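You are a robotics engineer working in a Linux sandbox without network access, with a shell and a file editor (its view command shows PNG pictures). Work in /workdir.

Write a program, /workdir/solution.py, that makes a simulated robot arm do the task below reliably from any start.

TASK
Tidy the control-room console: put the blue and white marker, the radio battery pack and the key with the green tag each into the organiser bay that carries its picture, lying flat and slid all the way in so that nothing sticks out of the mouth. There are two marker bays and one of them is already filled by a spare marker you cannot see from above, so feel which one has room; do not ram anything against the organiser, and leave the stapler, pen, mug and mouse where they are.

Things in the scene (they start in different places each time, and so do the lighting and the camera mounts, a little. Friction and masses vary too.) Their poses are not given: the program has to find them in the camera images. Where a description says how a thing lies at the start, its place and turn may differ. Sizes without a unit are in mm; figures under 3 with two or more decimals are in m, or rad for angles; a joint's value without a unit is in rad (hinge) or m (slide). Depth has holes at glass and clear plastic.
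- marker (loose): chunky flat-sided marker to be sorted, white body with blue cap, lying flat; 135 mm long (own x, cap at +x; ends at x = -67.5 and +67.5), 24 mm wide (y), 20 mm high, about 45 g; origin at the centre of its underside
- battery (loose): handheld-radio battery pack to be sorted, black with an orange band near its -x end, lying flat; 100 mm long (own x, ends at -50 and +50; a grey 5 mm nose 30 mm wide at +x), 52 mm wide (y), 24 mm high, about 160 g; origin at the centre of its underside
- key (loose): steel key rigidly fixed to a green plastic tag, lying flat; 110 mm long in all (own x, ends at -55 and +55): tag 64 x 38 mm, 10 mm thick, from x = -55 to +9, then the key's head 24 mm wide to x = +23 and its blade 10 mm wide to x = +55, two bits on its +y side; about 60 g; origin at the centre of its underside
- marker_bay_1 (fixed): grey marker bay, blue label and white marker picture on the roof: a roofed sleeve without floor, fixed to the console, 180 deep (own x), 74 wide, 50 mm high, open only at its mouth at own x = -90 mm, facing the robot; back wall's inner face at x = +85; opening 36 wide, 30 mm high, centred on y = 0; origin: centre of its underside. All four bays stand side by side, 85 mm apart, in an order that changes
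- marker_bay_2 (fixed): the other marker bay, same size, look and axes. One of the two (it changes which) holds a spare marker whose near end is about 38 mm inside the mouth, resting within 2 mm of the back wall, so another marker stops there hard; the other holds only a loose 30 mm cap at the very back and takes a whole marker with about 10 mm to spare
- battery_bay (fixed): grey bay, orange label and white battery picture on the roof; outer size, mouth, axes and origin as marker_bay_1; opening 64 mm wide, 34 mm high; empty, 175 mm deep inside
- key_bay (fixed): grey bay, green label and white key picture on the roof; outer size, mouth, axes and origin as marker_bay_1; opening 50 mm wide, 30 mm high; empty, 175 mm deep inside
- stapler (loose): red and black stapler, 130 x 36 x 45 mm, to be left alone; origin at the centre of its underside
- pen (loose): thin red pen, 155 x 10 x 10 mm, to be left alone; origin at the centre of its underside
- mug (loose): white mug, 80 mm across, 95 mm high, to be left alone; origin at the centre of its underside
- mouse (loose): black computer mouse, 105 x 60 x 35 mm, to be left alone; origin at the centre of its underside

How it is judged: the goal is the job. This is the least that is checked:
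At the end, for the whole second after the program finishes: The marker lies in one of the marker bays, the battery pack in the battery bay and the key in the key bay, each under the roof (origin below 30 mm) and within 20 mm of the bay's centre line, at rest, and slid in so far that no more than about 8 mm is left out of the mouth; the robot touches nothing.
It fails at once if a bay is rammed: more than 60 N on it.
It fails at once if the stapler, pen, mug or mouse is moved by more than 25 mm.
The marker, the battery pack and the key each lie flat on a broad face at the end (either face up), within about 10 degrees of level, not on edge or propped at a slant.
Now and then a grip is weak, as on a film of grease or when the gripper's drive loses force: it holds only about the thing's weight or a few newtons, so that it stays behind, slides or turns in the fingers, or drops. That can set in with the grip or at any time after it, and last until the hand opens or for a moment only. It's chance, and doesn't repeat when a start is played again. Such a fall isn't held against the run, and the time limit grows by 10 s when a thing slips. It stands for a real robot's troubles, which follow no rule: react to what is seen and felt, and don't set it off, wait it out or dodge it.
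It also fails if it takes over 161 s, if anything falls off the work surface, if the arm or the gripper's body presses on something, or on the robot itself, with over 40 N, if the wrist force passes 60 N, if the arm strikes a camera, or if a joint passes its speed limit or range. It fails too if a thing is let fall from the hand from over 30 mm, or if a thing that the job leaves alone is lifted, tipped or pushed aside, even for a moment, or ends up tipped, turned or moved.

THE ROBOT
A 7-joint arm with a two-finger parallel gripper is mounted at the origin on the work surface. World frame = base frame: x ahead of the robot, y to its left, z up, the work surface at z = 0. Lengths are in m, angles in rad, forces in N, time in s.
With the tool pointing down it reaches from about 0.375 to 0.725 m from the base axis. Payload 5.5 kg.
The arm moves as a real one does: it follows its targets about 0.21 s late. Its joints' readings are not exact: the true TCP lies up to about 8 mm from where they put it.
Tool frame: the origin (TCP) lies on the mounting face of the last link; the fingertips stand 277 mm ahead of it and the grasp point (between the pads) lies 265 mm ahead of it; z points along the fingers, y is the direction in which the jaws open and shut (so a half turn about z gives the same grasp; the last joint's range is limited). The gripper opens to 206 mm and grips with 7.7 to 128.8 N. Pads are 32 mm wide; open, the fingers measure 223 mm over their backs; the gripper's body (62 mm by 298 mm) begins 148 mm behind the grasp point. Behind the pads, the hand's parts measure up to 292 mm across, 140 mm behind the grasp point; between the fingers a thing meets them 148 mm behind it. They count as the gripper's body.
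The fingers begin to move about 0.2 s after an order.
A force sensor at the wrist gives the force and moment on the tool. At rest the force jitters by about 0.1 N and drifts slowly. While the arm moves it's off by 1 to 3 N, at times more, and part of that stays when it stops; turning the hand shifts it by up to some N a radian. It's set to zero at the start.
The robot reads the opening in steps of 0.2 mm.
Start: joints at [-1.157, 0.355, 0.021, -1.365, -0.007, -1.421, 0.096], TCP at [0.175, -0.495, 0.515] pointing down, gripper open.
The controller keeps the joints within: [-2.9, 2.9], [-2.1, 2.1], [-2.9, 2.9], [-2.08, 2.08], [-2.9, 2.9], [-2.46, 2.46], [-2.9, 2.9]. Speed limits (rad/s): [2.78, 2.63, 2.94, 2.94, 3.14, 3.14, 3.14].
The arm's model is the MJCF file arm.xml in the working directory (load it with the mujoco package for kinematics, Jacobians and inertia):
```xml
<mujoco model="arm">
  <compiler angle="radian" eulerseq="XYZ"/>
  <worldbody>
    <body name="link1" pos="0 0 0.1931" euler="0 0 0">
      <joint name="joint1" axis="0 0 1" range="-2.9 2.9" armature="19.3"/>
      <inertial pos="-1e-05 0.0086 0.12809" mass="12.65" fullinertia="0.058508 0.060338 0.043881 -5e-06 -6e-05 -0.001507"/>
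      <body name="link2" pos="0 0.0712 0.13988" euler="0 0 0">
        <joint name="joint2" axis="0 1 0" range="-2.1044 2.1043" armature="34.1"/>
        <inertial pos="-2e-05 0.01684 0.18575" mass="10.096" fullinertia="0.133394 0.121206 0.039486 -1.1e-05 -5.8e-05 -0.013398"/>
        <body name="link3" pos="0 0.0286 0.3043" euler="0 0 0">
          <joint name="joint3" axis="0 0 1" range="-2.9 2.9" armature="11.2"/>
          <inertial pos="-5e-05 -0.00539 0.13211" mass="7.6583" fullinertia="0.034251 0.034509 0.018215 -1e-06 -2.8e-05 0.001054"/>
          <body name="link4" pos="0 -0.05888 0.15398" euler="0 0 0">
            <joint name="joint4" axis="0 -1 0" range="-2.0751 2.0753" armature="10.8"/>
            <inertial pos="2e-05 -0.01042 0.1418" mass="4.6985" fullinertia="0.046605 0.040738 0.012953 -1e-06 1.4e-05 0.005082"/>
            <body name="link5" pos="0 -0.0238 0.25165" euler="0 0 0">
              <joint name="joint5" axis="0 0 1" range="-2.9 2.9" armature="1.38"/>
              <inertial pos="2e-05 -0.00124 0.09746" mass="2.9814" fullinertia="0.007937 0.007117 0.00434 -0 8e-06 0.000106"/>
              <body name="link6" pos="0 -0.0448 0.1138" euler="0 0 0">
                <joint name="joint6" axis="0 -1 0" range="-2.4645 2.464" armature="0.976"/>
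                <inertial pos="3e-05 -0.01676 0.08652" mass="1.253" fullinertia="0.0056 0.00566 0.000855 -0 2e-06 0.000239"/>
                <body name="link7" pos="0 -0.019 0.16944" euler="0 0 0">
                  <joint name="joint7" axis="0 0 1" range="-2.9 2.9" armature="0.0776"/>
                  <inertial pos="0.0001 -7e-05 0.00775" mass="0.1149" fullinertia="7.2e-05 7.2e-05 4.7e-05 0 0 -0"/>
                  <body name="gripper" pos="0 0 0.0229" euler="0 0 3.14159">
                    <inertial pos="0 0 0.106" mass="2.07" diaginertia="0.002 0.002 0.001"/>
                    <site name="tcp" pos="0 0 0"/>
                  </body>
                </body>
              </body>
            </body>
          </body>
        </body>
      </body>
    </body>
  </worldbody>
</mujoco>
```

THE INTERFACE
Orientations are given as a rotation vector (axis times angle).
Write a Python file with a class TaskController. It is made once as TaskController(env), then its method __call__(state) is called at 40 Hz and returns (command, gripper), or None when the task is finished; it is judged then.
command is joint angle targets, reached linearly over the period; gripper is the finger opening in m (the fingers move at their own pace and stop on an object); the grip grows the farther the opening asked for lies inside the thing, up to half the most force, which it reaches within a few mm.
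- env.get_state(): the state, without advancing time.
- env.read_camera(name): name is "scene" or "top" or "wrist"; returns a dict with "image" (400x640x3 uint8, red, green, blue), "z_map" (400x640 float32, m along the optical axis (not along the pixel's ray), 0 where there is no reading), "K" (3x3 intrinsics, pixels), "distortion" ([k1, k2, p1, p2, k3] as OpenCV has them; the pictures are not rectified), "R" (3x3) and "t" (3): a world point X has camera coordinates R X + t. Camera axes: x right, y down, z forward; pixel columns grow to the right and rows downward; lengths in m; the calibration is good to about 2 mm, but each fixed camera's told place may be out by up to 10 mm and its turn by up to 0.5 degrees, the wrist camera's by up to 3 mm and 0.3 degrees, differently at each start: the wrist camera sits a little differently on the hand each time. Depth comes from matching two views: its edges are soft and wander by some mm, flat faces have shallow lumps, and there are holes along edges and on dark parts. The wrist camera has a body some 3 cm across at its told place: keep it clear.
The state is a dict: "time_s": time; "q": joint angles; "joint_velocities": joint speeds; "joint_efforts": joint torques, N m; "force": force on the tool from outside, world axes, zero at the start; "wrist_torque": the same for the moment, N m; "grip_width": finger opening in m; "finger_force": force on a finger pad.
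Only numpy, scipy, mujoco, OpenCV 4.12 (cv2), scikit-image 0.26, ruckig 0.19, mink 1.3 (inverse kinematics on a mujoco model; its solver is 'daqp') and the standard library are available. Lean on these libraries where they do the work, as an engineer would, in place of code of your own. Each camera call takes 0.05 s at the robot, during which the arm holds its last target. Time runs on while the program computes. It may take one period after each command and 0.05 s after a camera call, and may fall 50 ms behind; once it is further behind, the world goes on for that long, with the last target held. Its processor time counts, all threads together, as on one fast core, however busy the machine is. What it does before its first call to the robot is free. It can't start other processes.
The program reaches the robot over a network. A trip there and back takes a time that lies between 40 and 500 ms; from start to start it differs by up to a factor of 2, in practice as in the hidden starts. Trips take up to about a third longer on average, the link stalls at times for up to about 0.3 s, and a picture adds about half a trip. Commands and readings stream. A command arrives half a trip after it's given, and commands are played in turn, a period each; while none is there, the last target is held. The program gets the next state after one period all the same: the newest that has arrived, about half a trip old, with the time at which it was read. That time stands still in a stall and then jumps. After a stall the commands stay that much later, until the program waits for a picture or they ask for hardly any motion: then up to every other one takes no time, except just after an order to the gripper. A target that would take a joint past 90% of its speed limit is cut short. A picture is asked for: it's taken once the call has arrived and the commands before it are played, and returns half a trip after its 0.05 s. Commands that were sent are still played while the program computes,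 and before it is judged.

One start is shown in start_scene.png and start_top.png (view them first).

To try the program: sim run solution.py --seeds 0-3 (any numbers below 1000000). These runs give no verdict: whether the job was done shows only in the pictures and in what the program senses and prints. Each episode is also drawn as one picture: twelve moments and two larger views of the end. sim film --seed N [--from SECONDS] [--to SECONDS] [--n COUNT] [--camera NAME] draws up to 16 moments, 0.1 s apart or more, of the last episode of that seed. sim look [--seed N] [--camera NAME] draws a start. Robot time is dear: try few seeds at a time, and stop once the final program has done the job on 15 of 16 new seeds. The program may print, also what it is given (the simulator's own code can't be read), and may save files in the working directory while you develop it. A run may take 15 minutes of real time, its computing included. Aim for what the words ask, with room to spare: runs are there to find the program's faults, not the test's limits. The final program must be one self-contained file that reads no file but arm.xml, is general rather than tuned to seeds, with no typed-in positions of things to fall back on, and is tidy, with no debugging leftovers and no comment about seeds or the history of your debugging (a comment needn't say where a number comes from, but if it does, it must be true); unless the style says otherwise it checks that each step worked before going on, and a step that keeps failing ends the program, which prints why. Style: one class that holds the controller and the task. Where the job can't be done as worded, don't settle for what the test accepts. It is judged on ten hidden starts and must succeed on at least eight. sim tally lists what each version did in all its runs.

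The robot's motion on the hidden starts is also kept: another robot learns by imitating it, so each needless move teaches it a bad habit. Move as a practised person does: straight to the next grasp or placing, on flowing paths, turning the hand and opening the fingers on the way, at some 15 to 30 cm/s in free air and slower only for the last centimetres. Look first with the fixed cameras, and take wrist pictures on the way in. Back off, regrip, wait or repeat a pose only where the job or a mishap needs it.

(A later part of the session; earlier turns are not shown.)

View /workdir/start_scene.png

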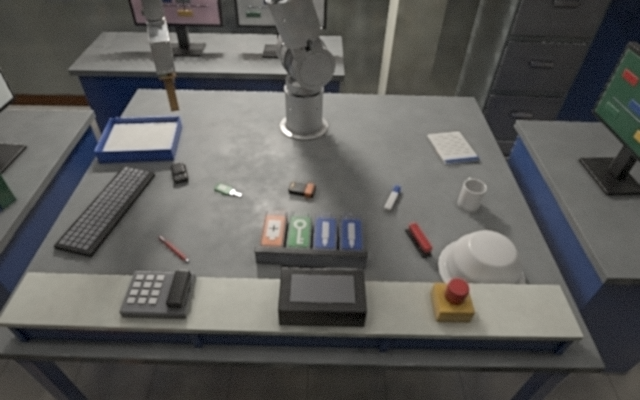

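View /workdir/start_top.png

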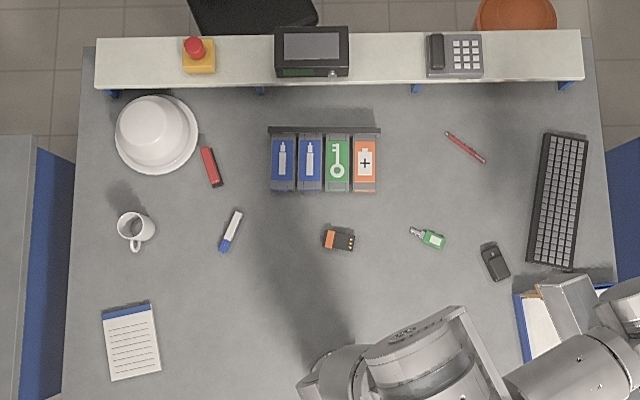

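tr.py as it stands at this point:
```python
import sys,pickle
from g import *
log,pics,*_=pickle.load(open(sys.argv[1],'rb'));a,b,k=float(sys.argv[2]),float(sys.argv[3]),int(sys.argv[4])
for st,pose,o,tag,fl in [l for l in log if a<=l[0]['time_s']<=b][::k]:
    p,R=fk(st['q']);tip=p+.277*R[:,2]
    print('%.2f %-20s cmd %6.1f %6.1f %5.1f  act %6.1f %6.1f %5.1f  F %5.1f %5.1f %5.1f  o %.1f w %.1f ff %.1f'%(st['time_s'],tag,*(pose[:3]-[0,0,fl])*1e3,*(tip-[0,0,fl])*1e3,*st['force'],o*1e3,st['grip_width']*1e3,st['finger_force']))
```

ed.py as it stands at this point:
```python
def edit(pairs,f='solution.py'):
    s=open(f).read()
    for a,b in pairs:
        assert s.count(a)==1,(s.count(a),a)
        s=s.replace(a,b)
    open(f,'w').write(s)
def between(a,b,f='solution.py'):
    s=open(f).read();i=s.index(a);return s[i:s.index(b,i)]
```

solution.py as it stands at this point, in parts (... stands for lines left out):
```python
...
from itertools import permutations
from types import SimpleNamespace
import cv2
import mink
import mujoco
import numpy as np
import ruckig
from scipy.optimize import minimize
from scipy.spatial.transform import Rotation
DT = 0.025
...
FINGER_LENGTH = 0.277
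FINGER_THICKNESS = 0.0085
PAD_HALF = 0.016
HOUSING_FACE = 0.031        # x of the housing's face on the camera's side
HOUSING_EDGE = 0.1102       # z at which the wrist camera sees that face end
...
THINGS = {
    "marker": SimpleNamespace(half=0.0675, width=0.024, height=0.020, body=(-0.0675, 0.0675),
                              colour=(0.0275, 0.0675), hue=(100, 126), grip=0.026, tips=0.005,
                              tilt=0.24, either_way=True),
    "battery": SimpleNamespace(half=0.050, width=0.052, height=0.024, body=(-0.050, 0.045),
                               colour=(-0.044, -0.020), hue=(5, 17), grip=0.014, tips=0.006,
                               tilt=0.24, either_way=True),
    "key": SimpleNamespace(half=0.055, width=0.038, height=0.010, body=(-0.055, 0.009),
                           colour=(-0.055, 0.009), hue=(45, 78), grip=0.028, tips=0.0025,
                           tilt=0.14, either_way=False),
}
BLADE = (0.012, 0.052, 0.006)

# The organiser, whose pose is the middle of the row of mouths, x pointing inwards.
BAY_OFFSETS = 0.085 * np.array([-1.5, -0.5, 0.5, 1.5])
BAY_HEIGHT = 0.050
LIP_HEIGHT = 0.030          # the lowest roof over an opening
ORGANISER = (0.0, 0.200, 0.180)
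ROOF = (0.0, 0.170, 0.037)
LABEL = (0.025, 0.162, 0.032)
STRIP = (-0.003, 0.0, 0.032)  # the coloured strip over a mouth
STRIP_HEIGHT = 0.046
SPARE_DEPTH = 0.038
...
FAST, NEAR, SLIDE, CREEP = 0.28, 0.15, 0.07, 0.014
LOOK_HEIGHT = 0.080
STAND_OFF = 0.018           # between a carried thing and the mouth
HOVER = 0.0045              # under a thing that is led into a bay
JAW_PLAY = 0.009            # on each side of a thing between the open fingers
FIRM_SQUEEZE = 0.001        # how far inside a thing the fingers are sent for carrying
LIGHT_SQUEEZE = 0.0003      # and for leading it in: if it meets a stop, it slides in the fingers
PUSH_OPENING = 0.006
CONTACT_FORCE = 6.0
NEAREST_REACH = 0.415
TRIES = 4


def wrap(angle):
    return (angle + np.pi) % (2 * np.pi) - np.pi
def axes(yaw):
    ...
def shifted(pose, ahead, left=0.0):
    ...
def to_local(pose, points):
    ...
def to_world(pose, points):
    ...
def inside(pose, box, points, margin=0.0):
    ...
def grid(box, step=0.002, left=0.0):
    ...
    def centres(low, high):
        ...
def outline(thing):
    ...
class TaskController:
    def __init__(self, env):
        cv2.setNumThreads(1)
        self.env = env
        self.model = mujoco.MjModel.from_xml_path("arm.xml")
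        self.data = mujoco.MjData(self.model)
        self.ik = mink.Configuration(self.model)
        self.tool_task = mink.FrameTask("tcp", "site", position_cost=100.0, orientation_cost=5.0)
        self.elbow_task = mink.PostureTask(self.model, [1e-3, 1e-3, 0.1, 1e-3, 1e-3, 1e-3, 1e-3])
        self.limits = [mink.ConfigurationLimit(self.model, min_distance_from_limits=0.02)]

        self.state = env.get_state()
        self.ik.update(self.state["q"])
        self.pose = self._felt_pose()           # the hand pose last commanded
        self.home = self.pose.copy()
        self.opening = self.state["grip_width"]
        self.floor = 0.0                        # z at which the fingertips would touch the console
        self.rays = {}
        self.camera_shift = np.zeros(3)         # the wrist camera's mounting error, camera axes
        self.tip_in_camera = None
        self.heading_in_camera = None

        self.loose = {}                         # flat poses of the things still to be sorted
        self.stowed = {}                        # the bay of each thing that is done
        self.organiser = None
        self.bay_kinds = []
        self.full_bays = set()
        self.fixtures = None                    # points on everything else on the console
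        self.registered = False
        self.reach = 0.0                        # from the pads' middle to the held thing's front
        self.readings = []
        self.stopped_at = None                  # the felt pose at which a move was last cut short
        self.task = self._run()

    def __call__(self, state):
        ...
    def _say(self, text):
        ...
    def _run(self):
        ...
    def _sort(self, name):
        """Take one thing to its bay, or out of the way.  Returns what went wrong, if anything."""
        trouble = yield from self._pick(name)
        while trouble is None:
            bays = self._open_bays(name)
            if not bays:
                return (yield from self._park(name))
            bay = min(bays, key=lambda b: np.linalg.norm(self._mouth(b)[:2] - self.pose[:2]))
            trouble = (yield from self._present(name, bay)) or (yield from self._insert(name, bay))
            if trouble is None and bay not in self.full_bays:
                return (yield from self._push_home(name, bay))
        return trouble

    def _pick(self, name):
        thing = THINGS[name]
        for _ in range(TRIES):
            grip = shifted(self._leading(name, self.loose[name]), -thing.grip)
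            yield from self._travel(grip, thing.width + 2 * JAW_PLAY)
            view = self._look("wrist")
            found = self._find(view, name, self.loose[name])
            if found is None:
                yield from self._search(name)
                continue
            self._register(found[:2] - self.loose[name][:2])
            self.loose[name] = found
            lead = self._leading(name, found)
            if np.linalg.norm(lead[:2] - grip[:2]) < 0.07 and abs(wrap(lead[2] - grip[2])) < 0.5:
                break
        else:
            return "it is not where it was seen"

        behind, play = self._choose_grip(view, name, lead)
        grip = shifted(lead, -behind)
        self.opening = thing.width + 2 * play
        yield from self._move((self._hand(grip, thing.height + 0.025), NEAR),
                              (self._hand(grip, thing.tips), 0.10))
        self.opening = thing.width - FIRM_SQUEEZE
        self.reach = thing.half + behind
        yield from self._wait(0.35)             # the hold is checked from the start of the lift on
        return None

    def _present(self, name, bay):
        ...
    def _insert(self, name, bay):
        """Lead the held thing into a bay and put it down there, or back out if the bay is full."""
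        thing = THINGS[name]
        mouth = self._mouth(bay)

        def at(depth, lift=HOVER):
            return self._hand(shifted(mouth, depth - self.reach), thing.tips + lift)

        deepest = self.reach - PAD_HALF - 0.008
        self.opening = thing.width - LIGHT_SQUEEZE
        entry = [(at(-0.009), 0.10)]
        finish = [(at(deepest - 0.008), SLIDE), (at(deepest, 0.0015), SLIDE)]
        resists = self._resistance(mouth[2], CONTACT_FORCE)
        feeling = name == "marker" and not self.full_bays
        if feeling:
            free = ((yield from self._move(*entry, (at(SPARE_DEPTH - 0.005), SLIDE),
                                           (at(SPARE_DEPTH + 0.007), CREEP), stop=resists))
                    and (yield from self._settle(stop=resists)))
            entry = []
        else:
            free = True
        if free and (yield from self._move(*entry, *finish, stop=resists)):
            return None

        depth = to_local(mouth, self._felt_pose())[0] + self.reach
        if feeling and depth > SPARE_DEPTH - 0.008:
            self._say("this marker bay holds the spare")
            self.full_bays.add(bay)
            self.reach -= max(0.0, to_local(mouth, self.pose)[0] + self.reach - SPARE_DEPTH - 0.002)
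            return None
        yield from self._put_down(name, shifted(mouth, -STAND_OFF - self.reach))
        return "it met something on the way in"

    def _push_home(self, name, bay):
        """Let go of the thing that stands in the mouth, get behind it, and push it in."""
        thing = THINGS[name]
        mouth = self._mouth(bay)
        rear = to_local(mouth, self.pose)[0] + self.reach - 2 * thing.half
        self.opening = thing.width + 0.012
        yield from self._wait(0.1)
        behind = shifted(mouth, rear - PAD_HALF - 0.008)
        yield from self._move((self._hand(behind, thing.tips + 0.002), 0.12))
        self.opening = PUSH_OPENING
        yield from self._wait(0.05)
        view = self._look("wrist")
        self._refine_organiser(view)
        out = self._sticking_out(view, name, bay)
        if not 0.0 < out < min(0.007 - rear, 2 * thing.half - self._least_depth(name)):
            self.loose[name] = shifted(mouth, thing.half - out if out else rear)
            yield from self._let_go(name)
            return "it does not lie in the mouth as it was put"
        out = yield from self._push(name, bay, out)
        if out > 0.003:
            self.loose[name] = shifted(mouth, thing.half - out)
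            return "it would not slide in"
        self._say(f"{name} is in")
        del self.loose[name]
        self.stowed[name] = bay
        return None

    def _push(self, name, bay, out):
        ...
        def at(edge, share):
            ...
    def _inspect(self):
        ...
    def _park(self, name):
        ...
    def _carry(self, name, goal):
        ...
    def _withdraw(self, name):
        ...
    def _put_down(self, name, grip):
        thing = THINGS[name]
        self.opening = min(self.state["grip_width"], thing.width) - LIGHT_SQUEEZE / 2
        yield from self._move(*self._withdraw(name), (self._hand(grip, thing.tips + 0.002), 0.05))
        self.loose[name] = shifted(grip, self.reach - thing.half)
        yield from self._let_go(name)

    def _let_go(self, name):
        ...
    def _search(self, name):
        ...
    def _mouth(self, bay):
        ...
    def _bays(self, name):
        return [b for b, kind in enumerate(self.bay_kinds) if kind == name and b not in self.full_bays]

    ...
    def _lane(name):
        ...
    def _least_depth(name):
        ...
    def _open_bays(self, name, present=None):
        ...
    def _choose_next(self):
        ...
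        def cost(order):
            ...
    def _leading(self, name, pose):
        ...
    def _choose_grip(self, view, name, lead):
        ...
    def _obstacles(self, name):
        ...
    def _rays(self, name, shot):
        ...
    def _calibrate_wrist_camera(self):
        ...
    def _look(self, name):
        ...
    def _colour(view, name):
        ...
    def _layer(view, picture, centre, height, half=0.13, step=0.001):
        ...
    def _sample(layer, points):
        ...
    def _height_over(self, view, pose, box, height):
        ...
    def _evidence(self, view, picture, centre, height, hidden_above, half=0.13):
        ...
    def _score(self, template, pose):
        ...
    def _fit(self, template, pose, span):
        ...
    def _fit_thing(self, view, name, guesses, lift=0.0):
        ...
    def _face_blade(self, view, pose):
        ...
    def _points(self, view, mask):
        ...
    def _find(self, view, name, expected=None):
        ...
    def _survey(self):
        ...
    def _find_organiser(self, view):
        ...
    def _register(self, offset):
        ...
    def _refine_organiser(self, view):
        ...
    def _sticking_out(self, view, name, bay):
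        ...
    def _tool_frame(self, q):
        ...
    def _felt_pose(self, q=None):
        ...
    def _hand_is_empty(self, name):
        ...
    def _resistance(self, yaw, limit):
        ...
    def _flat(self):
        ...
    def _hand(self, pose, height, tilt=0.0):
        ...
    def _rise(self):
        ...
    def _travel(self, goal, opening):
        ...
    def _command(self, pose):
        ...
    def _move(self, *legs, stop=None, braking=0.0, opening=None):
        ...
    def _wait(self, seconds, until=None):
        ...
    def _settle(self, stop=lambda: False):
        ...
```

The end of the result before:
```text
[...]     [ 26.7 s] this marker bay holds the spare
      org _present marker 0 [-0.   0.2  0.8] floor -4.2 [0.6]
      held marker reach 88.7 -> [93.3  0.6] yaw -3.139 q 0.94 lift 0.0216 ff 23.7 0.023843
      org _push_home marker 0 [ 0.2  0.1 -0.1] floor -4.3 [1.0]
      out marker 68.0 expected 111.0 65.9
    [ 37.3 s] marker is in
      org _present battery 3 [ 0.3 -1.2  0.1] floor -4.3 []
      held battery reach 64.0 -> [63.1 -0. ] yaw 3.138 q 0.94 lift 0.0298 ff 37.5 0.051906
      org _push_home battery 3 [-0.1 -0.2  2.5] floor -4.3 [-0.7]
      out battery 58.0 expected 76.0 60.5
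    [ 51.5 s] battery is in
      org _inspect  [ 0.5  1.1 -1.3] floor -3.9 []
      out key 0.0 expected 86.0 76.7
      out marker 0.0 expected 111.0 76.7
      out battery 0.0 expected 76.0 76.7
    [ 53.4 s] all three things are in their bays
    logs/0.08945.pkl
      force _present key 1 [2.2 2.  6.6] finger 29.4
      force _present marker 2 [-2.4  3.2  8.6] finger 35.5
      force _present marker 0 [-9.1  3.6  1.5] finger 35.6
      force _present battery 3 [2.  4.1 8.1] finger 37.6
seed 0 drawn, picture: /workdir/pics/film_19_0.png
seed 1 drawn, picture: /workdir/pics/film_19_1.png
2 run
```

```bash
cd /workdir; python tr.py logs/0.06274.pkl 24 30 3;python tr.py logs/0.06274.pkl 41 47.5 4; python tr.py logs/0.08945.pkl 21 29 6
```

View /workdir/pics/film_19_0.png

```text
24.06 _insert marker 0     cmd  396.2 -144.3  22.1  act  394.8 -143.1  23.4  F  -2.1  -0.6  -1.4  o 23.7 w 23.8 ff 35.5
24.30 _insert marker 0     cmd  396.6 -144.3  21.5  act  397.0 -144.4  23.0  F  -1.8  -0.8  -0.4  o 23.7 w 23.8 ff 35.5
24.37 _insert marker 0     cmd  397.9 -144.3  19.8  act  396.7 -144.4  22.9  F  -2.0  -0.7  -0.3  o 23.7 w 23.8 ff 35.5
24.44 _insert marker 0     cmd  400.0 -144.3  17.1  act  396.5 -144.4  22.8  F  -2.1  -0.8  -0.1  o 23.7 w 23.8 ff 35.5
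24.50 _insert marker 0     cmd  402.4 -144.4  14.0  act  396.4 -144.4  22.6  F  -2.1  -0.8  -0.4  o 23.7 w 23.8 ff 35.5
24.57 _insert marker 0     cmd  405.0 -144.5  11.4  act  396.3 -144.4  22.4  F  -2.0  -0.5  -0.2  o 23.7 w 23.8 ff 35.5
24.64 _insert marker 0     cmd  408.1 -144.7   9.9  act  396.2 -144.4  22.2  F  -2.0  -0.5  -0.3  o 23.7 w 23.8 ff 35.5
24.68 _insert marker 0     cmd  412.3 -145.0   9.5  act  396.2 -144.4  22.2  F  -2.0  -0.5  -0.3  o 23.7 w 23.8 ff 35.5
24.75 _insert marker 0     cmd  417.3 -145.5   9.5  act  396.1 -144.4  22.1  F  -2.2  -0.5  -0.3  o 23.7 w 23.8 ff 35.5
24.82 _insert marker 0     cmd  422.6 -145.9   9.5  act  396.2 -144.4  22.1  F  -2.1  -0.5  -0.3  o 23.7 w 23.8 ff 35.5
24.96 _insert marker 0     cmd  427.8 -146.4   9.5  act  396.2 -144.4  22.0  F  -2.3  -0.4  -0.2  o 23.7 w 24.1 ff 11.4
25.05 _insert marker 0     cmd  433.0 -146.8   9.5  act  396.4 -144.5  21.0  F  -2.0  -0.7  -0.1  o 23.7 w 24.1 ff 11.1
25.12 _insert marker 0     cmd  438.2 -147.3   9.5  act  396.5 -144.5  19.1  F  -2.1  -0.8  -0.1  o 23.7 w 24.1 ff 11.1
25.16 _insert marker 0     cmd  442.9 -147.7   9.5  act  396.4 -144.5  17.9  F  -2.2  -0.9   0.1  o 23.7 w 24.1 ff 11.1
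25.23 _insert marker 0     cmd  446.1 -147.9   9.5  act  396.9 -144.6  14.9  F  -2.4  -1.2  -0.4  o 23.7 w 24.1 ff 11.1
25.31 _insert marker 0     cmd  447.5 -148.1   9.5  act  399.3 -145.0  12.3  F  -2.5  -0.5  -0.5  o 23.7 w 24.1 ff 11.1
25.43 _insert marker 0     cmd  448.6 -148.2   9.5  act  405.6 -146.2  10.1  F  -2.7  -0.7  -1.2  o 23.7 w 24.1 ff 11.1
25.50 _insert marker 0     cmd  449.6 -148.2   9.5  act  411.8 -146.7   9.7  F  -2.2  -0.7  -0.8  o 23.7 w 24.1 ff 11.1
25.57 _insert marker 0     cmd  450.7 -148.3   9.5  act  418.9 -147.2   9.7  F  -0.9  -1.1  -0.8  o 23.7 w 24.1 ff 11.1
25.65 _insert marker 0     cmd  451.7 -148.4   9.5  act  423.9 -147.1   9.8  F  -2.1  -0.6  -0.5  o 23.7 w 24.1 ff 11.1
25.65 _insert marker 0     cmd  452.8 -148.5   9.5  act  423.9 -147.1   9.8  F  -2.1  -0.6  -0.5  o 23.7 w 24.1 ff 11.1
25.68 _insert marker 0     cmd  453.8 -148.6   9.5  act  425.9 -147.0   9.8  F  -2.8  -0.6  -0.3  o 23.7 w 24.1 ff 11.1
25.76 _insert marker 0     cmd  454.9 -148.7   9.5  act  430.6 -147.0   9.8  F  -2.1  -0.4   0.0  o 23.7 w 24.1 ff 11.1
25.78 _insert marker 0     cmd  455.9 -148.8   9.5  act  432.2 -147.1   9.7  F  -2.1  -0.3  -0.4  o 23.7 w 24.1 ff 11.1
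25.99 _insert marker 0     cmd  457.0 -148.9   9.5  act  444.0 -147.8   9.5  F  -1.9  -0.7  -0.2  o 23.7 w 24.1 ff 11.1
26.07 _insert marker 0     cmd  458.0 -149.0   9.5  act  446.3 -148.0   9.4  F  -1.7  -0.8  -0.1  o 23.7 w 24.1 ff 11.1
26.16 _insert marker 0     cmd  459.0 -149.1   9.5  act  447.6 -148.0   9.4  F  -1.8  -1.0  -0.8  o 23.7 w 24.1 ff 11.1
26.23 _insert marker 0     cmd  459.6 -149.1   9.5  act  448.4 -148.1   9.4  F  -2.1  -0.8  -0.6  o 23.7 w 24.1 ff 11.1
26.32 _insert marker 0     cmd  459.6 -149.1   9.5  act  449.3 -148.2   9.5  F  -2.1  -0.8  -0.6  o 23.7 w 24.1 ff 11.1
26.39 _insert marker 0     cmd  459.6 -149.1   9.5  act  450.0 -148.3   9.5  F  -2.1  -0.9  -0.4  o 23.7 w 24.1 ff 11.1
26.48 _insert marker 0     cmd  459.6 -149.1   9.5  act  451.0 -148.3   9.6  F  -2.3  -0.9  -0.5  o 23.7 w 24.1 ff 11.1
26.55 _insert marker 0     cmd  459.6 -149.1   9.5  act  452.1 -148.4   9.6  F  -2.1  -0.7  -0.6  o 23.7 w 24.1 ff 11.1
26.62 _insert marker 0     cmd  459.6 -149.1   9.5  act  453.3 -148.5   9.6  F  -2.4  -0.7  -0.5  o 23.7 w 24.1 ff 11.1
26.68 _insert marker 0     cmd  459.6 -149.1   9.5  act  454.0 -148.6   9.5  F  -2.4  -0.5  -0.5  o 23.7 w 24.1 ff 11.1
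26.75 _insert marker 0     cmd  459.6 -149.1   9.5  act  454.5 -148.6   9.4  F  -5.9  -0.8   0.9  o 23.7 w 24.1 ff 10.9
26.79 _insert marker 0     cmd  459.6 -149.1   9.5  act  454.6 -148.5   9.3  F  -8.1  -0.8   1.1  o 23.7 w 24.1 ff 10.7
26.86 _present marker 3    cmd  459.5 -149.1   9.5  act  454.7 -148.5   9.1  F -10.1  -0.7   1.2  o 23.0 w 24.1 ff 10.7
26.92 _present marker 3    cmd  458.4 -149.0   9.5  act  454.8 -148.4   9.0  F -11.5  -0.6   1.2  o 23.0 w 24.1 ff 10.7
26.92 _present marker 3    cmd  455.5 -148.8   9.5  act  454.8 -148.4   9.0  F -11.5  -0.6   1.2  o 23.0 w 24.1 ff 10.7
27.04 _present marker 3    cmd  450.4 -148.3   9.5  act  455.4 -148.4   8.7  F -13.5  -0.6   1.4  o 23.0 w 24.1 ff 10.7
27.23 _present marker 3    cmd  443.2 -147.7   9.5  act  455.7 -148.4   8.6  F -13.8  -0.4   1.2  o 23.0 w 24.1 ff 10.7
27.28 _present marker 3    cmd  434.6 -147.0   9.5  act  455.7 -148.4   8.6  F -13.9  -0.5   1.3  o 23.0 w 24.1 ff 10.7
27.34 _present marker 3    cmd  425.7 -146.2   9.5  act  455.8 -148.4   8.6  F -13.8  -0.5   1.4  o 23.0 w 24.1 ff 10.7
27.42 _present marker 3    cmd  417.3 -145.5   9.5  act  455.7 -148.5   8.7  F -13.9  -0.5   1.4  o 23.0 w 24.1 ff 10.7
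27.46 _present marker 3    cmd  410.3 -144.9   9.5  act  455.7 -148.5   8.7  F -13.9  -0.5   1.3  o 23.0 w 24.1 ff 10.7
27.53 _present marker 3    cmd  405.5 -144.4   9.5  act  455.8 -148.4   8.7  F -13.9  -0.4   1.3  o 23.0 w 24.1 ff 10.7
27.61 _present marker 3    cmd  402.8 -144.2  10.4  act  455.8 -148.5   8.7  F -14.0  -0.5   1.3  o 23.0 w 24.1 ff 10.7
27.73 _present marker 3    cmd  401.9 -144.1  13.4  act  455.7 -148.4   8.7  F -14.0  -0.5   1.4  o 23.0 w 23.8 ff 35.6
27.79 _present marker 3    cmd  401.8 -144.1  17.9  act  455.5 -148.3   8.5  F  -0.9  -0.2   0.0  o 23.0 w 23.8 ff 35.6
27.87 _present marker 3    cmd  401.9 -143.7  22.1  act  454.4 -148.1   8.0  F  -0.6  -1.4  -0.4  o 23.0 w 23.8 ff 35.6
27.98 _present marker 3    cmd  402.1 -141.4  24.5  act  446.7 -146.4   7.8  F  -1.0  -1.0  -0.8  o 23.0 w 23.8 ff 35.6
28.05 _present marker 3    cmd  402.6 -135.7  25.0  act  437.9 -144.8   8.1  F  -1.7  -0.2  -0.1  o 23.0 w 23.8 ff 35.6
28.12 _present marker 3    cmd  403.4 -126.0  25.0  act  428.8 -143.9   8.7  F  -2.2   0.1  -0.2  o 23.0 w 23.8 ff 35.6
28.20 _present marker 3    cmd  404.6 -112.4  25.0  act  420.7 -143.8   9.2  F  -2.8  -0.5  -0.6  o 23.0 w 23.8 ff 35.6
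28.26 _present marker 3    cmd  406.1  -95.0  25.0  act  415.3 -143.9   9.6  F  -3.2  -0.6  -0.5  o 23.0 w 23.8 ff 35.6
28.26 _present marker 3    cmd  407.8  -75.1  25.0  act  415.3 -143.9   9.6  F  -3.2  -0.6  -0.5  o 23.0 w 23.8 ff 35.6
28.33 _present marker 3    cmd  409.6  -54.2  25.0  act  409.7 -144.0   9.9  F  -2.6  -0.4  -0.3  o 23.0 w 23.8 ff 35.6
28.41 _present marker 3    cmd  411.4  -33.3  25.0  act  405.6 -144.1  10.5  F  -2.8  -0.9  -0.7  o 23.0 w 23.8 ff 35.6
28.42 _present marker 3    cmd  413.2  -12.4  25.0  act  405.2 -144.1  10.6  F  -3.6  -0.6  -0.5  o 23.0 w 23.8 ff 35.6
28.42 _present marker 3    cmd  415.0    8.6  25.0  act  405.2 -144.1  10.6  F  -3.6  -0.6  -0.5  o 23.0 w 23.8 ff 35.6
28.73 _present marker 3    cmd  416.8   29.5  25.0  act  401.3 -143.1  21.7  F  -3.0  -1.8  -0.0  o 23.0 w 23.8 ff 35.6
28.75 _present marker 3    cmd  418.6   50.1  25.0  act  401.5 -142.3  22.4  F  -3.2  -2.2   0.1  o 23.0 w 23.8 ff 35.6
28.82 _present marker 3    cmd  420.2   69.1  25.0  act  403.3 -138.2  24.1  F  -2.9  -2.8  -0.7  o 23.0 w 23.8 ff 35.6
28.89 _present marker 3    cmd  421.6   84.9  25.0  act  406.3 -130.7  25.4  F  -1.2  -0.7   0.1  o 23.0 w 23.8 ff 35.6
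29.01 _present marker 3    cmd  422.6   96.7  25.0  act  406.8 -120.8  25.6  F  -1.4  -0.9  -0.0  o 23.0 w 23.8 ff 35.6
29.08 _present marker 3    cmd  423.3  104.6  25.0  act  405.7 -114.4  25.2  F  -2.2  -2.5  -0.2  o 23.0 w 23.8 ff 35.6
29.16 _present marker 3    cmd  423.6  108.6  25.0  act  405.0 -103.6  24.8  F  -1.4  -3.1  -0.0  o 23.0 w 23.8 ff 35.6
29.23 _present marker 3    cmd  423.7  109.8  24.9  act  405.3  -88.3  24.8  F  -2.1  -3.2  -1.2  o 23.0 w 23.8 ff 35.6
29.32 _present marker 3    cmd  423.7  109.9  24.3  act  406.4  -65.5  24.9  F  -1.6  -1.7   0.3  o 23.0 w 23.8 ff 35.6
29.40 _present marker 3    cmd  423.7  109.9  24.0  act  407.9  -45.4  25.0  F  -2.8  -1.2   0.2  o 23.0 w 23.8 ff 35.6
41.00 _pick key            cmd  448.5 -238.2  55.3  act  447.6 -237.9  80.3  F  -1.8  -0.1   0.1  o 56.0 w 55.9 ff 0.0
41.11 _pick key            cmd  448.9 -238.1  43.1  act  447.5 -238.2  80.3  F  -1.7  -0.2   0.2  o 56.0 w 55.9 ff 0.0
41.18 _pick key            cmd  449.2 -238.0  32.9  act  447.5 -238.3  80.3  F  -1.6  -0.2  -0.1  o 56.0 w 55.9 ff 0.0
41.28 _pick key            cmd  449.3 -238.0  24.6  act  447.5 -238.3  80.3  F  -1.5  -0.2   0.1  o 56.0 w 55.9 ff 0.0
41.42 _pick key            cmd  449.3 -238.0  16.4  act  447.4 -238.3  80.0  F  -1.4  -0.1   0.2  o 56.0 w 55.9 ff 0.0
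41.49 _pick key            cmd  449.3 -238.0   8.8  act  447.2 -238.2  78.9  F  -3.0   0.6   0.3  o 56.0 w 55.9 ff 0.0
41.59 _pick key            cmd  449.3 -238.0   4.1  act  450.4 -239.5  74.0  F  -0.9  -1.1   1.4  o 56.0 w 55.9 ff 0.0
41.73 _pick key            cmd  449.3 -238.0   2.6  act  449.2 -239.0  58.2  F  -1.5  -0.4   0.3  o 56.0 w 55.9 ff 0.0
41.83 _pick key            cmd  449.3 -238.0   2.5  act  447.4 -238.3  46.4  F  -2.6  -0.5  -0.6  o 37.0 w 55.9 ff 0.0
41.88 _pick key            cmd  449.3 -238.0   2.5  act  447.0 -238.1  40.0  F  -2.3  -0.2  -0.3  o 37.0 w 55.9 ff 0.0
41.99 _pick key            cmd  449.3 -238.0   2.5  act  447.7 -238.4  30.3  F  -1.5  -0.3  -0.4  o 37.0 w 55.9 ff 0.0
42.09 _pick key            cmd  449.3 -238.0   2.5  act  448.9 -238.9  22.7  F  -1.5  -0.3   0.1  o 37.0 w 55.9 ff 0.0
42.16 _present key 1       cmd  449.3 -238.0   2.8  act  449.1 -239.0  17.5  F  -1.3  -0.6   0.1  o 37.0 w 55.9 ff 0.0
42.26 _present key 1       cmd  449.3 -238.0   6.1  act  448.6 -238.8  10.4  F  -1.3  -0.2  -0.1  o 37.0 w 55.9 ff 0.0
42.44 _present key 1       cmd  449.3 -238.0  15.6  act  448.3 -238.6   3.8  F  -1.9  -0.5   0.0  o 37.0 w 55.9 ff 0.0
42.54 _present key 1       cmd  449.3 -238.0  30.2  act  449.1 -238.6   3.3  F  -1.9  -0.5   0.1  o 37.0 w 54.2 ff 0.0
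42.64 _present key 1       cmd  449.2 -237.8  45.8  act  449.7 -238.4   3.3  F  -1.5  -0.4   0.0  o 37.0 w 40.1 ff 0.0
42.73 _present key 1       cmd  448.6 -234.7  58.5  act  449.8 -238.3   3.2  F  -2.3  -1.8   4.4  o 37.0 w 37.8 ff 26.7
42.83 _present key 1       cmd  446.8 -225.7  65.1  act  449.9 -238.2   3.2  F  -2.6  -2.2   5.7  o 37.0 w 37.8 ff 29.9
42.92 _present key 1       cmd  443.7 -209.9  66.5  act  449.9 -238.2   3.2  F  -1.3  -0.5   0.8  o 37.0 w 38.0 ff 11.2
42.98 _present key 1       cmd  439.3 -187.7  66.5  act  449.8 -238.2   3.1  F  -1.3  -0.4   0.6  o 37.0 w 38.0 ff 9.5
43.08 _present key 1       cmd  434.2 -161.6  66.5  act  448.9 -237.8   3.3  F  -0.0  -0.9  -1.3  o 37.0 w 38.0 ff 9.3
43.12 _present key 1       cmd  428.9 -134.8  66.5  act  446.0 -236.6   4.6  F  -2.2   0.4  -2.7  o 37.0 w 38.0 ff 9.3
43.21 _present key 1       cmd  423.8 -108.9  66.5  act  443.4 -235.5  11.8  F  -2.7   0.2  -2.2  o 37.0 w 37.8 ff 26.0
43.37 _present key 1       cmd  419.5  -87.4  66.5  act  448.7 -237.3  36.8  F  -1.0  -0.5  -0.2  o 37.0 w 37.6 ff 27.6
43.52 _present key 1       cmd  416.6  -72.4  65.5  act  450.2 -232.8  57.0  F  -2.5  -1.2  -0.2  o 37.0 w 37.6 ff 27.6
43.62 _present key 1       cmd  415.0  -64.1  60.0  act  451.1 -224.7  63.8  F  -0.2  -1.9   0.7  o 37.0 w 37.6 ff 27.6
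43.72 _present key 1       cmd  414.5  -61.6  48.7  act  445.3 -207.4  66.0  F  -1.1  -2.1  -0.3  o 37.0 w 37.6 ff 27.6
43.83 _present key 1       cmd  414.4  -61.4  34.9  act  436.2 -182.2  65.9  F  -1.8  -0.8  -0.3  o 37.0 w 37.6 ff 27.6
43.88 _present key 1       cmd  414.4  -61.4  22.6  act  433.4 -169.9  65.9  F  -1.1  -1.6  -0.3  o 37.0 w 37.6 ff 27.6
44.02 _present key 1       cmd  414.4  -61.4  15.7  act  426.3 -133.5  66.4  F  -2.1  -0.2  -0.3  o 37.0 w 37.6 ff 27.6
44.13 _present key 1       cmd  414.4  -61.4  14.0  act  420.5 -105.3  66.6  F  -2.3   1.1  -0.4  o 37.0 w 37.6 ff 27.5
45.05 _insert key 1        cmd  414.5  -61.4  13.4  act  415.2  -61.7  14.7  F  -1.8  -0.9  -0.4  o 37.7 w 37.6 ff 27.6
45.17 _insert key 1        cmd  415.4  -61.4  12.7  act  415.4  -61.5  14.5  F  -2.1  -0.9  -0.6  o 37.7 w 37.6 ff 27.6
45.26 _insert key 1        cmd  418.2  -61.3  10.7  act  415.1  -61.4  14.1  F  -2.1  -0.7  -0.6  o 37.7 w 37.6 ff 27.6
45.36 _insert key 1        cmd  421.6  -61.2   8.5  act  414.7  -61.4  13.8  F  -2.1  -0.7  -0.5  o 37.7 w 37.6 ff 27.6
45.48 _insert key 1        cmd  425.4  -61.3   7.2  act  414.6  -61.4  13.5  F  -2.3  -0.8  -0.6  o 37.7 w 37.6 ff 27.6
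45.56 _insert key 1        cmd  430.7  -61.7   7.0  act  414.5  -61.4  13.5  F  -2.1  -0.8  -0.5  o 37.7 w 37.6 ff 27.6
45.70 _insert key 1        cmd  437.5  -62.3   7.0  act  414.5  -61.4  13.4  F  -2.2  -0.8  -0.4  o 37.7 w 37.6 ff 27.6
45.80 _insert key 1        cmd  444.4  -62.9   7.0  act  414.5  -61.3  13.3  F  -2.2  -0.9  -0.2  o 37.7 w 37.8 ff 12.2
45.90 _insert key 1        cmd  451.4  -63.5   7.0  act  414.1  -61.3  12.4  F  -1.9  -0.8  -0.2  o 37.7 w 38.0 ff 8.3
45.99 _insert key 1        cmd  458.4  -64.1   7.0  act  413.5  -61.1  10.5  F  -2.8  -0.7  -0.9  o 37.7 w 38.0 ff 8.3
46.10 _insert key 1        cmd  465.4  -64.7   7.0  act  416.2  -61.0   8.8  F  -2.8  -0.8  -0.7  o 37.7 w 38.0 ff 8.3
46.20 _insert key 1        cmd  472.3  -65.3   7.0  act  421.2  -61.1   7.8  F  -2.1  -0.9  -0.8  o 37.7 w 38.0 ff 8.3
46.30 _insert key 1        cmd  478.5  -65.9   7.0  act  427.7  -61.3   7.2  F  -2.4  -1.0  -1.1  o 37.7 w 38.0 ff 8.3
46.40 _insert key 1        cmd  482.6  -66.2   6.8  act  435.0  -61.6   7.1  F  -1.7  -0.2  -0.8  o 37.7 w 38.0 ff 8.3
46.48 _insert key 1        cmd  485.9  -66.5   5.8  act  439.8  -61.7   7.1  F  -2.1   0.0  -0.8  o 37.7 w 38.0 ff 8.3
46.56 _insert key 1        cmd  488.9  -66.8   4.7  act  444.6  -61.9   7.1  F  -1.9  -0.5  -0.4  o 37.7 w 38.0 ff 8.3
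46.64 _insert key 1        cmd  490.6  -66.9   4.1  act  450.0  -62.1   7.1  F  -1.9  -0.6  -0.5  o 37.7 w 38.0 ff 8.3
46.80 _insert key 1        cmd  490.7  -67.0   4.0  act  460.3  -62.5   7.0  F  -2.4  -0.2  -0.2  o 37.7 w 38.0 ff 8.3
46.88 _push_home key 1     cmd  490.7  -67.0   4.0  act  465.9  -63.0   7.0  F  -2.0   0.2  -0.7  o 50.0 w 38.0 ff 8.3
46.91 _push_home key 1     cmd  490.4  -66.9   4.0  act  467.6  -63.2   7.0  F  -2.1  -0.1  -0.4  o 50.0 w 38.0 ff 8.3
47.01 _push_home key 1     cmd  487.8  -66.7   4.0  act  474.2  -64.4   7.0  F  -2.1  -0.7  -0.9  o 50.0 w 38.0 ff 8.3
47.19 _push_home key 1     cmd  481.5  -66.2   4.1  act  482.8  -66.0   6.4  F  -1.8  -0.6  -0.6  o 50.0 w 38.0 ff 8.3
47.31 _push_home key 1     cmd  471.8  -65.3   4.2  act  486.1  -66.4   5.4  F  -2.5  -0.5   2.0  o 50.0 w 38.0 ff 8.3
47.38 _push_home key 1     cmd  460.8  -64.3   4.3  act  487.7  -66.6   4.8  F  -2.7  -0.5   2.0  o 50.0 w 38.0 ff 8.4
47.44 _push_home key 1     cmd  450.6  -63.4   4.4  act  489.1  -66.7   4.4  F  -2.5  -0.5   1.9  o 50.0 w 38.0 ff 8.4
21.09 _present marker 2    cmd  442.5 -227.9  13.4  act  441.5 -227.8  11.2  F  -0.8   2.3  -0.8  o 23.0 w 42.0 ff 0.0
21.22 _present marker 2    cmd  442.6 -226.7  23.1  act  441.5 -227.8   6.7  F  -0.9   2.4  -0.6  o 23.0 w 42.0 ff 0.0
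21.39 _present marker 2    cmd  443.3 -216.2  25.0  act  442.8 -228.3   5.9  F  -0.8   2.5  -0.0  o 23.0 w 31.6 ff 0.0
21.55 _present marker 2    cmd  445.1 -192.4  25.0  act  443.0 -228.3   5.8  F  -1.3   3.2   8.6  o 23.0 w 23.8 ff 34.7
21.68 _present marker 2    cmd  447.7 -158.4  25.0  act  443.0 -228.3   5.8  F  -1.4   2.9   8.4  o 23.0 w 23.8 ff 35.5
21.82 _present marker 2    cmd  450.4 -122.6  25.0  act  441.5 -227.7   6.1  F   0.2   2.0  -0.6  o 23.0 w 23.8 ff 22.2
21.99 _present marker 2    cmd  453.1  -86.7  25.0  act  439.2 -226.2  15.0  F  -1.4   1.9  -0.3  o 23.0 w 23.8 ff 22.1
22.12 _present marker 2    cmd  455.9  -50.9  25.0  act  444.2 -223.3  23.1  F  -0.9   1.9  -0.5  o 23.0 w 23.8 ff 22.1
22.25 _present marker 2    cmd  458.6  -15.1  25.0  act  448.0 -214.2  26.4  F   0.7   0.9   0.1  o 23.0 w 23.8 ff 22.1
22.36 _present marker 2    cmd  461.3   20.5  25.0  act  446.6 -197.5  26.5  F  -1.5   0.9  -0.7  o 23.0 w 23.8 ff 22.1
22.49 _present marker 2    cmd  463.5   49.8  25.0  act  447.5 -170.1  26.1  F  -0.9   1.1   0.2  o 23.0 w 23.8 ff 22.1
22.68 _present marker 2    cmd  464.7   66.1  25.0  act  451.2 -125.4  26.4  F   0.4   1.3   0.3  o 23.0 w 23.8 ff 22.1
22.85 _present marker 2    cmd  465.0   70.2  24.9  act  454.2  -85.6  26.4  F   0.5   2.6  -0.4  o 23.0 w 23.8 ff 22.1
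22.95 _present marker 2    cmd  465.0   70.3  24.0  act  456.0  -61.8  26.4  F   0.7   2.4   0.6  o 23.0 w 23.8 ff 22.1
24.11 _insert marker 2     cmd  465.7   70.3  22.9  act  465.1   69.6  24.1  F   0.5   1.6  -0.6  o 23.7 w 23.8 ff 22.1
24.27 _insert marker 2     cmd  469.1   70.8  17.4  act  465.2   69.6  24.1  F   0.4   1.6  -0.4  o 23.7 w 23.8 ff 22.1
24.44 _insert marker 2     cmd  473.8   71.4  11.2  act  465.1   69.6  24.0  F   0.5   1.6  -0.5  o 23.7 w 23.8 ff 22.1
24.57 _insert marker 2     cmd  481.6   72.1   9.5  act  465.1   70.0  24.0  F   0.4   1.6  -0.4  o 23.7 w 23.8 ff 22.1
24.73 _insert marker 2     cmd  491.9   72.9   9.5  act  465.1   70.1  23.9  F   0.6   1.7  -0.3  o 23.7 w 23.8 ff 22.1
24.91 _insert marker 2     cmd  502.4   73.7   9.5  act  465.0   70.1  23.3  F   0.6   1.5  -0.2  o 23.7 w 23.8 ff 10.7
25.02 _insert marker 2     cmd  511.9   74.5   9.5  act  464.7   70.0  20.6  F  -0.2   1.2  -0.1  o 23.7 w 23.8 ff 10.7
25.15 _insert marker 2     cmd  515.9   74.8   9.5  act  468.5   71.0  15.6  F   0.8   1.8  -0.4  o 23.7 w 23.8 ff 10.7
25.35 _insert marker 2     cmd  518.0   75.0   9.5  act  477.2   73.2  10.1  F  -0.4   1.7  -1.0  o 23.7 w 23.8 ff 10.6
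25.45 _insert marker 2     cmd  520.1   75.2   9.5  act  486.4   74.8   9.8  F   1.1   1.8  -0.7  o 23.7 w 23.8 ff 10.7
25.64 _insert marker 2     cmd  522.2   75.3   9.5  act  499.0   74.4   9.9  F   0.6   1.4  -0.5  o 23.7 w 23.8 ff 10.7
25.81 _insert marker 2     cmd  524.3   75.5   9.5  act  509.0   74.3   9.6  F   0.6   1.8  -0.6  o 23.7 w 23.8 ff 10.7
25.93 _insert marker 2     cmd  526.4   75.7   9.5  act  514.2   74.5   9.5  F   1.1   1.8  -0.3  o 23.7 w 23.8 ff 10.7
26.08 _insert marker 2     cmd  527.8   75.8   9.5  act  516.2   74.6   9.4  F   0.7   1.5  -0.5  o 23.7 w 23.8 ff 10.7
26.25 _insert marker 2     cmd  527.8   75.8   9.5  act  518.7   74.8   9.6  F   0.8   1.5  -0.6  o 23.7 w 23.8 ff 10.7
26.38 _insert marker 2     cmd  527.8   75.8   9.5  act  521.0   75.1   9.7  F   0.4   1.6  -0.5  o 23.7 w 23.8 ff 10.7
26.55 _insert marker 2     cmd  527.8   75.8   9.5  act  523.3   75.2   9.5  F   0.2   1.3  -0.5  o 23.7 w 23.8 ff 10.7
26.71 _present marker 0    cmd  527.8   75.8   9.5  act  524.5   75.2   9.4  F  -5.9   1.6   1.4  o 23.0 w 23.8 ff 10.6
26.80 _present marker 0    cmd  525.8   75.6   9.5  act  524.7   75.1   9.1  F  -7.9   1.8   1.4  o 23.0 w 23.8 ff 10.6
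26.98 _present marker 0    cmd  516.3   74.9   9.5  act  525.0   75.0   8.8  F  -8.8   2.0   1.3  o 23.0 w 23.8 ff 10.6
27.09 _present marker 0    cmd  499.8   73.5   9.5  act  525.0   75.0   8.9  F  -8.9   1.9   1.3  o 23.0 w 23.8 ff 10.6
27.17 _present marker 0    cmd  482.9   72.2   9.5  act  525.0   75.0   8.9  F  -8.9   1.9   1.3  o 23.0 w 23.8 ff 10.6
27.32 _present marker 0    cmd  472.5   71.3   9.6  act  525.0   75.1   8.9  F  -8.9   1.9   1.2  o 23.0 w 23.8 ff 10.6
27.51 _present marker 0    cmd  470.0   71.1  14.8  act  525.0   75.0   8.9  F  -8.9   1.7   1.3  o 23.0 w 23.8 ff 34.0
27.62 _present marker 0    cmd  470.0   70.3  23.2  act  524.6   75.0   8.7  F   1.5   1.6   0.5  o 23.0 w 23.8 ff 35.6
27.88 _present marker 0    cmd  470.9   59.9  25.0  act  505.3   70.9   7.9  F   0.6   1.0  -0.6  o 23.0 w 23.8 ff 23.7
28.03 _present marker 0    cmd  472.9   34.0  25.0  act  488.2   69.4   8.8  F   0.4   2.0  -0.5  o 23.0 w 23.8 ff 23.7
28.18 _present marker 0    cmd  476.1   -4.9  25.0  act  476.0   69.3   9.4  F  -0.3   1.7  -0.6  o 23.0 w 23.8 ff 23.7
28.34 _present marker 0    cmd  479.4  -46.0  25.0  act  472.1   70.5  12.9  F   0.0   1.4  -1.0  o 23.0 w 23.8 ff 23.7
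28.51 _present marker 0    cmd  481.9  -78.2  25.0  act  470.3   70.4  19.9  F   0.6   1.5   0.2  o 23.0 w 23.8 ff 23.7
28.64 _present marker 0    cmd  483.3  -94.9  25.0  act  470.1   66.3  23.4  F   0.2   2.8  -0.0  o 23.0 w 23.8 ff 23.7
28.81 _present marker 0    cmd  483.6  -98.3  24.7  act  472.7   42.2  24.4  F   1.1   3.4  -0.4  o 23.0 w 23.8 ff 23.7
28.93 _insert marker 0     cmd  483.6  -98.3  24.2  act  475.0   15.6  25.2  F  -0.2   2.3  -0.1  o 23.7 w 23.8 ff 23.7
```

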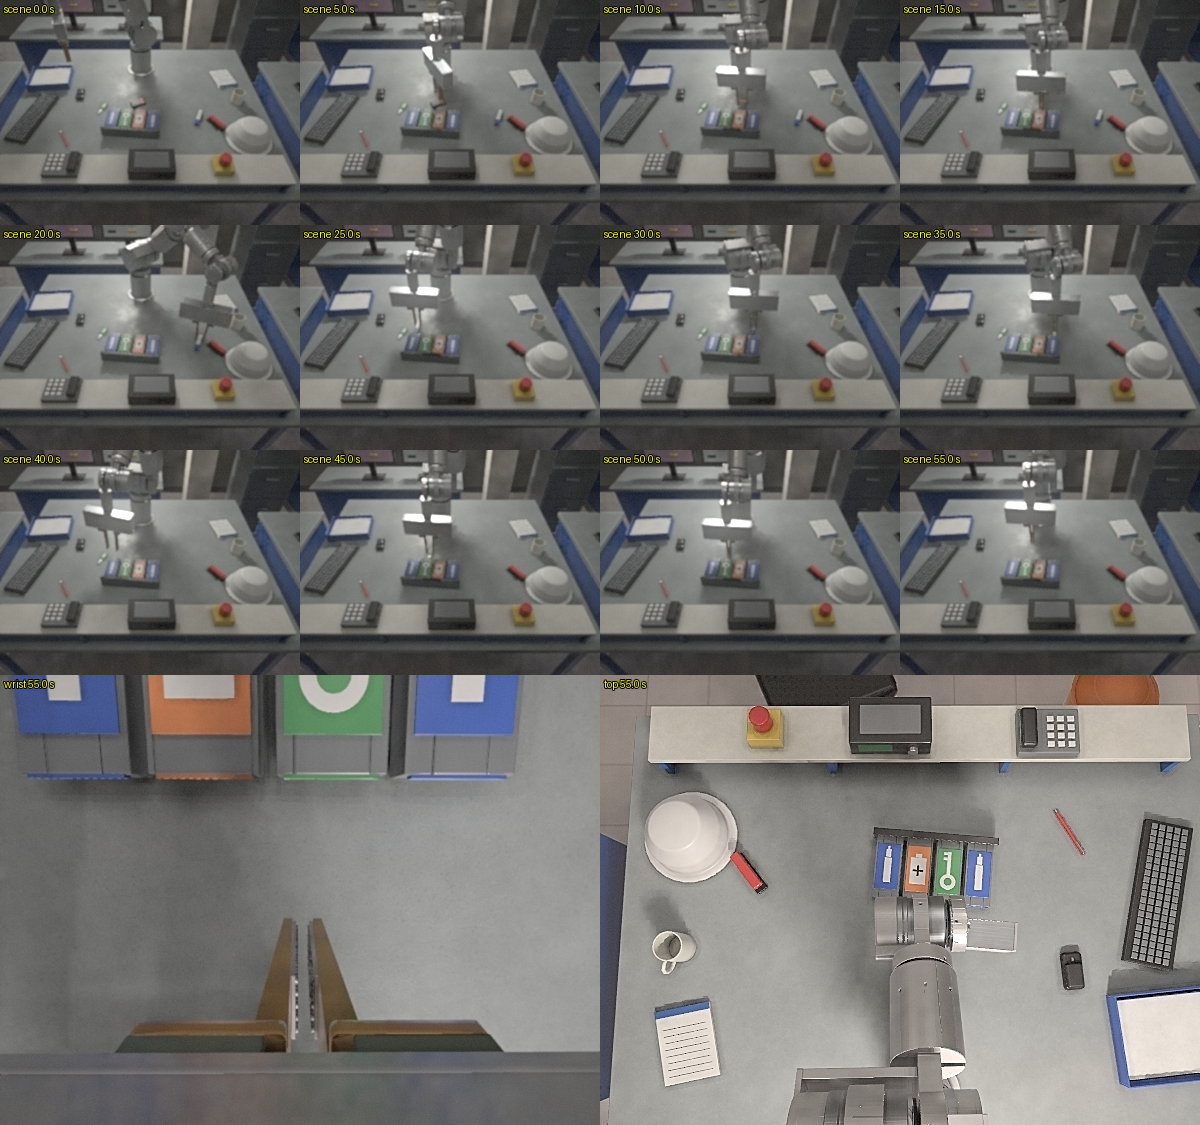

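```bash
cd /workdir; python - <<'E'
from ed import *
edit([
("grip=0.028, tips=0.0025","grip=0.021, tips=0.0025"),
("deepest = self.reach - PAD_HALF - 0.008","deepest = self.reach - PAD_HALF - 0.007"),
("CONTACT_FORCE = 6.0","CONTACT_FORCE = 5.0"),
("self._wait(0.35)             #","self._wait(0.3)              #"),
(between("        if feeling and depth > SPARE","        yield from self._put_down(name, shifted(mouth, -STAND_OFF"),
'''        if name == "marker" and abs(depth - SPARE_DEPTH) < 0.012:
            self._say("this marker bay holds the spare")
            self.full_bay = bay
            if feeling:
                return None
'''),
("feeling = name == \"marker\" and not self.full_bays","feeling = name == \"marker\" and self.full_bay is None"),
("self.full_bays = set()","self.full_bay = None"),
("bay not in self.full_bays","bay != self.full_bay"),
("b not in self.full_bays","b != self.full_bay"),
('''            yield from self._let_go(name)
            return "it does not lie''','''            if name == "marker" and abs(2 * thing.half - out - SPARE_DEPTH) < 0.005:
                self.full_bay = bay             # it stopped at the spare and slid in the fingers unfelt
            yield from self._let_go(name)
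            return "it does not lie'''),
])
E
cat > inject.py <<'E'

_B3=TaskController
class TaskController(_B3):
    plan=None;cnt={}
    def __call__(s,st):
        r=super().__call__(st)
        if r is None: return r
        for (tag,t0,dur,extra) in PLAN:
            if s.tag.startswith(tag):
                k=s.cnt[tag]=s.cnt.get(tag,0)+1
                if t0<=k*DT<t0+dur and s.opening<THINGS[tag.split()[1]].width:
                    if abs(k*DT-t0)<DT*.9: print('  INJECT',tag,round(st['time_s'],1))
                    return r[0],THINGS[tag.split()[1]].width+extra
        return r
E
(cat solution.py devtail.py inject.py; echo "PLAN=[('_present marker',0.9,.4,.003),('_present battery',0.8,.4,.003),('_present key',0.8,.4,.003)]") > dev.py; sim run dev.py --seeds 6-8 | grep -v -e ' org ' -e ' out '
```

```text
seed 6: ran (75.78 s, 0.26 s of it while the program computed)
  peaks (forces smoothed over 0.04 s; joint_speed as a share of its limit): {'wrist_N': 13.54, 'joint_speed': 0.54}
  printed:
      INJECT _present marker 7.8
      held marker reach 93.5 -> [92.2  0.3] yaw -0.001 q 0.96 lift 0.02 ff 36.2 0.023843
    [ 17.0 s] this marker bay holds the spare
      held marker reach 92.2 -> [90.4  0.5] yaw -0.002 q 0.96 lift 0.0219 ff 36.3 0.023843
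    [ 27.6 s] marker is in
      INJECT _present key 33.5
      held key reach 76.0 -> [77.6  0.4] yaw 0.009 q 0.97 lift 0.0186 ff 32.3 0.037769000000000004
    [ 51.6 s] key is in
      INJECT _present battery 55.9
      held battery reach 64.0 -> [63.   0.2] yaw -3.138 q 0.96 lift 0.0219 ff 37.0 0.051906
    [ 72.4 s] battery is in
    [ 74.1 s] all three things are in their bays
    logs/0.04452.pkl
      force _present marker 3 [-2.7 -2.2 11.7] finger 36.3
      force _insert marker 3 [-6.7 -0.9  1.6] finger 36.2
      force _present marker 1 [-14.1   2.1  -1.5] finger 36.3
      force _present key 0 [-3.8 -5.  13. ] finger 32.3
      force _present battery 2 [-2.9 -2.9  9. ] finger 37.5
seed 7: stopped at 33.79 s: the force at the wrist passed 60 N (33.79 s, 0.15 s of it while the program computed)
  peaks (forces smoothed over 0.04 s; joint_speed as a share of its limit): {'wrist_N': 61.04, 'joint_speed': 0.34}
  printed:
      INJECT _present key 6.3
      held key reach 76.0 -> [75.7  0.2] yaw 0.001 q 0.97 lift 0.0195 ff 29.2 0.037769000000000004
    [ 27.4 s] key is in
      INJECT _present battery 31.7
      held battery reach 64.0 -> [55.9  9.3] yaw 3.065 q -0.77 lift 0.026 ff 0.0 0.052117000000000004
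seed 8: ran (74.19 s, 0.19 s of it while the program computed)
  peaks (forces smoothed over 0.04 s; joint_speed as a share of its limit): {'wrist_N': 11.33, 'joint_speed': 0.44}
  printed:
      INJECT _present marker 8.0
      held marker reach 93.5 -> [92.8  0.1] yaw 3.14 q 0.97 lift 0.0229 ff 36.0 0.023843
    [ 17.6 s] this marker bay holds the spare
      held marker reach 92.8 -> [92.   0.1] yaw 3.138 q 0.97 lift 0.02 ff 36.0 0.023843
    [ 28.0 s] marker is in
      INJECT _present battery 32.7
      held battery reach 64.0 -> [63.1 -0.1] yaw 3.136 q 0.96 lift 0.0251 ff 37.1 0.051906
    [ 46.4 s] battery is in
      INJECT _present key 52.6
      held key reach 76.0 -> [77.   0.3] yaw -0.001 q 0.97 lift 0.0179 ff 31.4 0.037769000000000004
    [ 70.5 s] key is in
    [ 72.5 s] all three things are in their bays
    logs/0.03577.pkl
      force _present marker 1 [4.7 2.7 8.2] finger 36.1
      force _present marker 2 [-9.4  3.   1.5] finger 36.1
      force _present battery 3 [ 2.9 -1.3  9.3] finger 37.8
      force _insert battery 3 [ 2.2 -0.7  5.7] finger 37.2
      force _present key 0 [1.9 3.2 6.3] finger 31.5
seed 6 drawn, picture: /workdir/pics/film_22_6.png
seed 7 drawn, picture: /workdir/pics/film_22_7.png
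seed 8 drawn, picture: /workdir/pics/film_22_8.png
3 run
```

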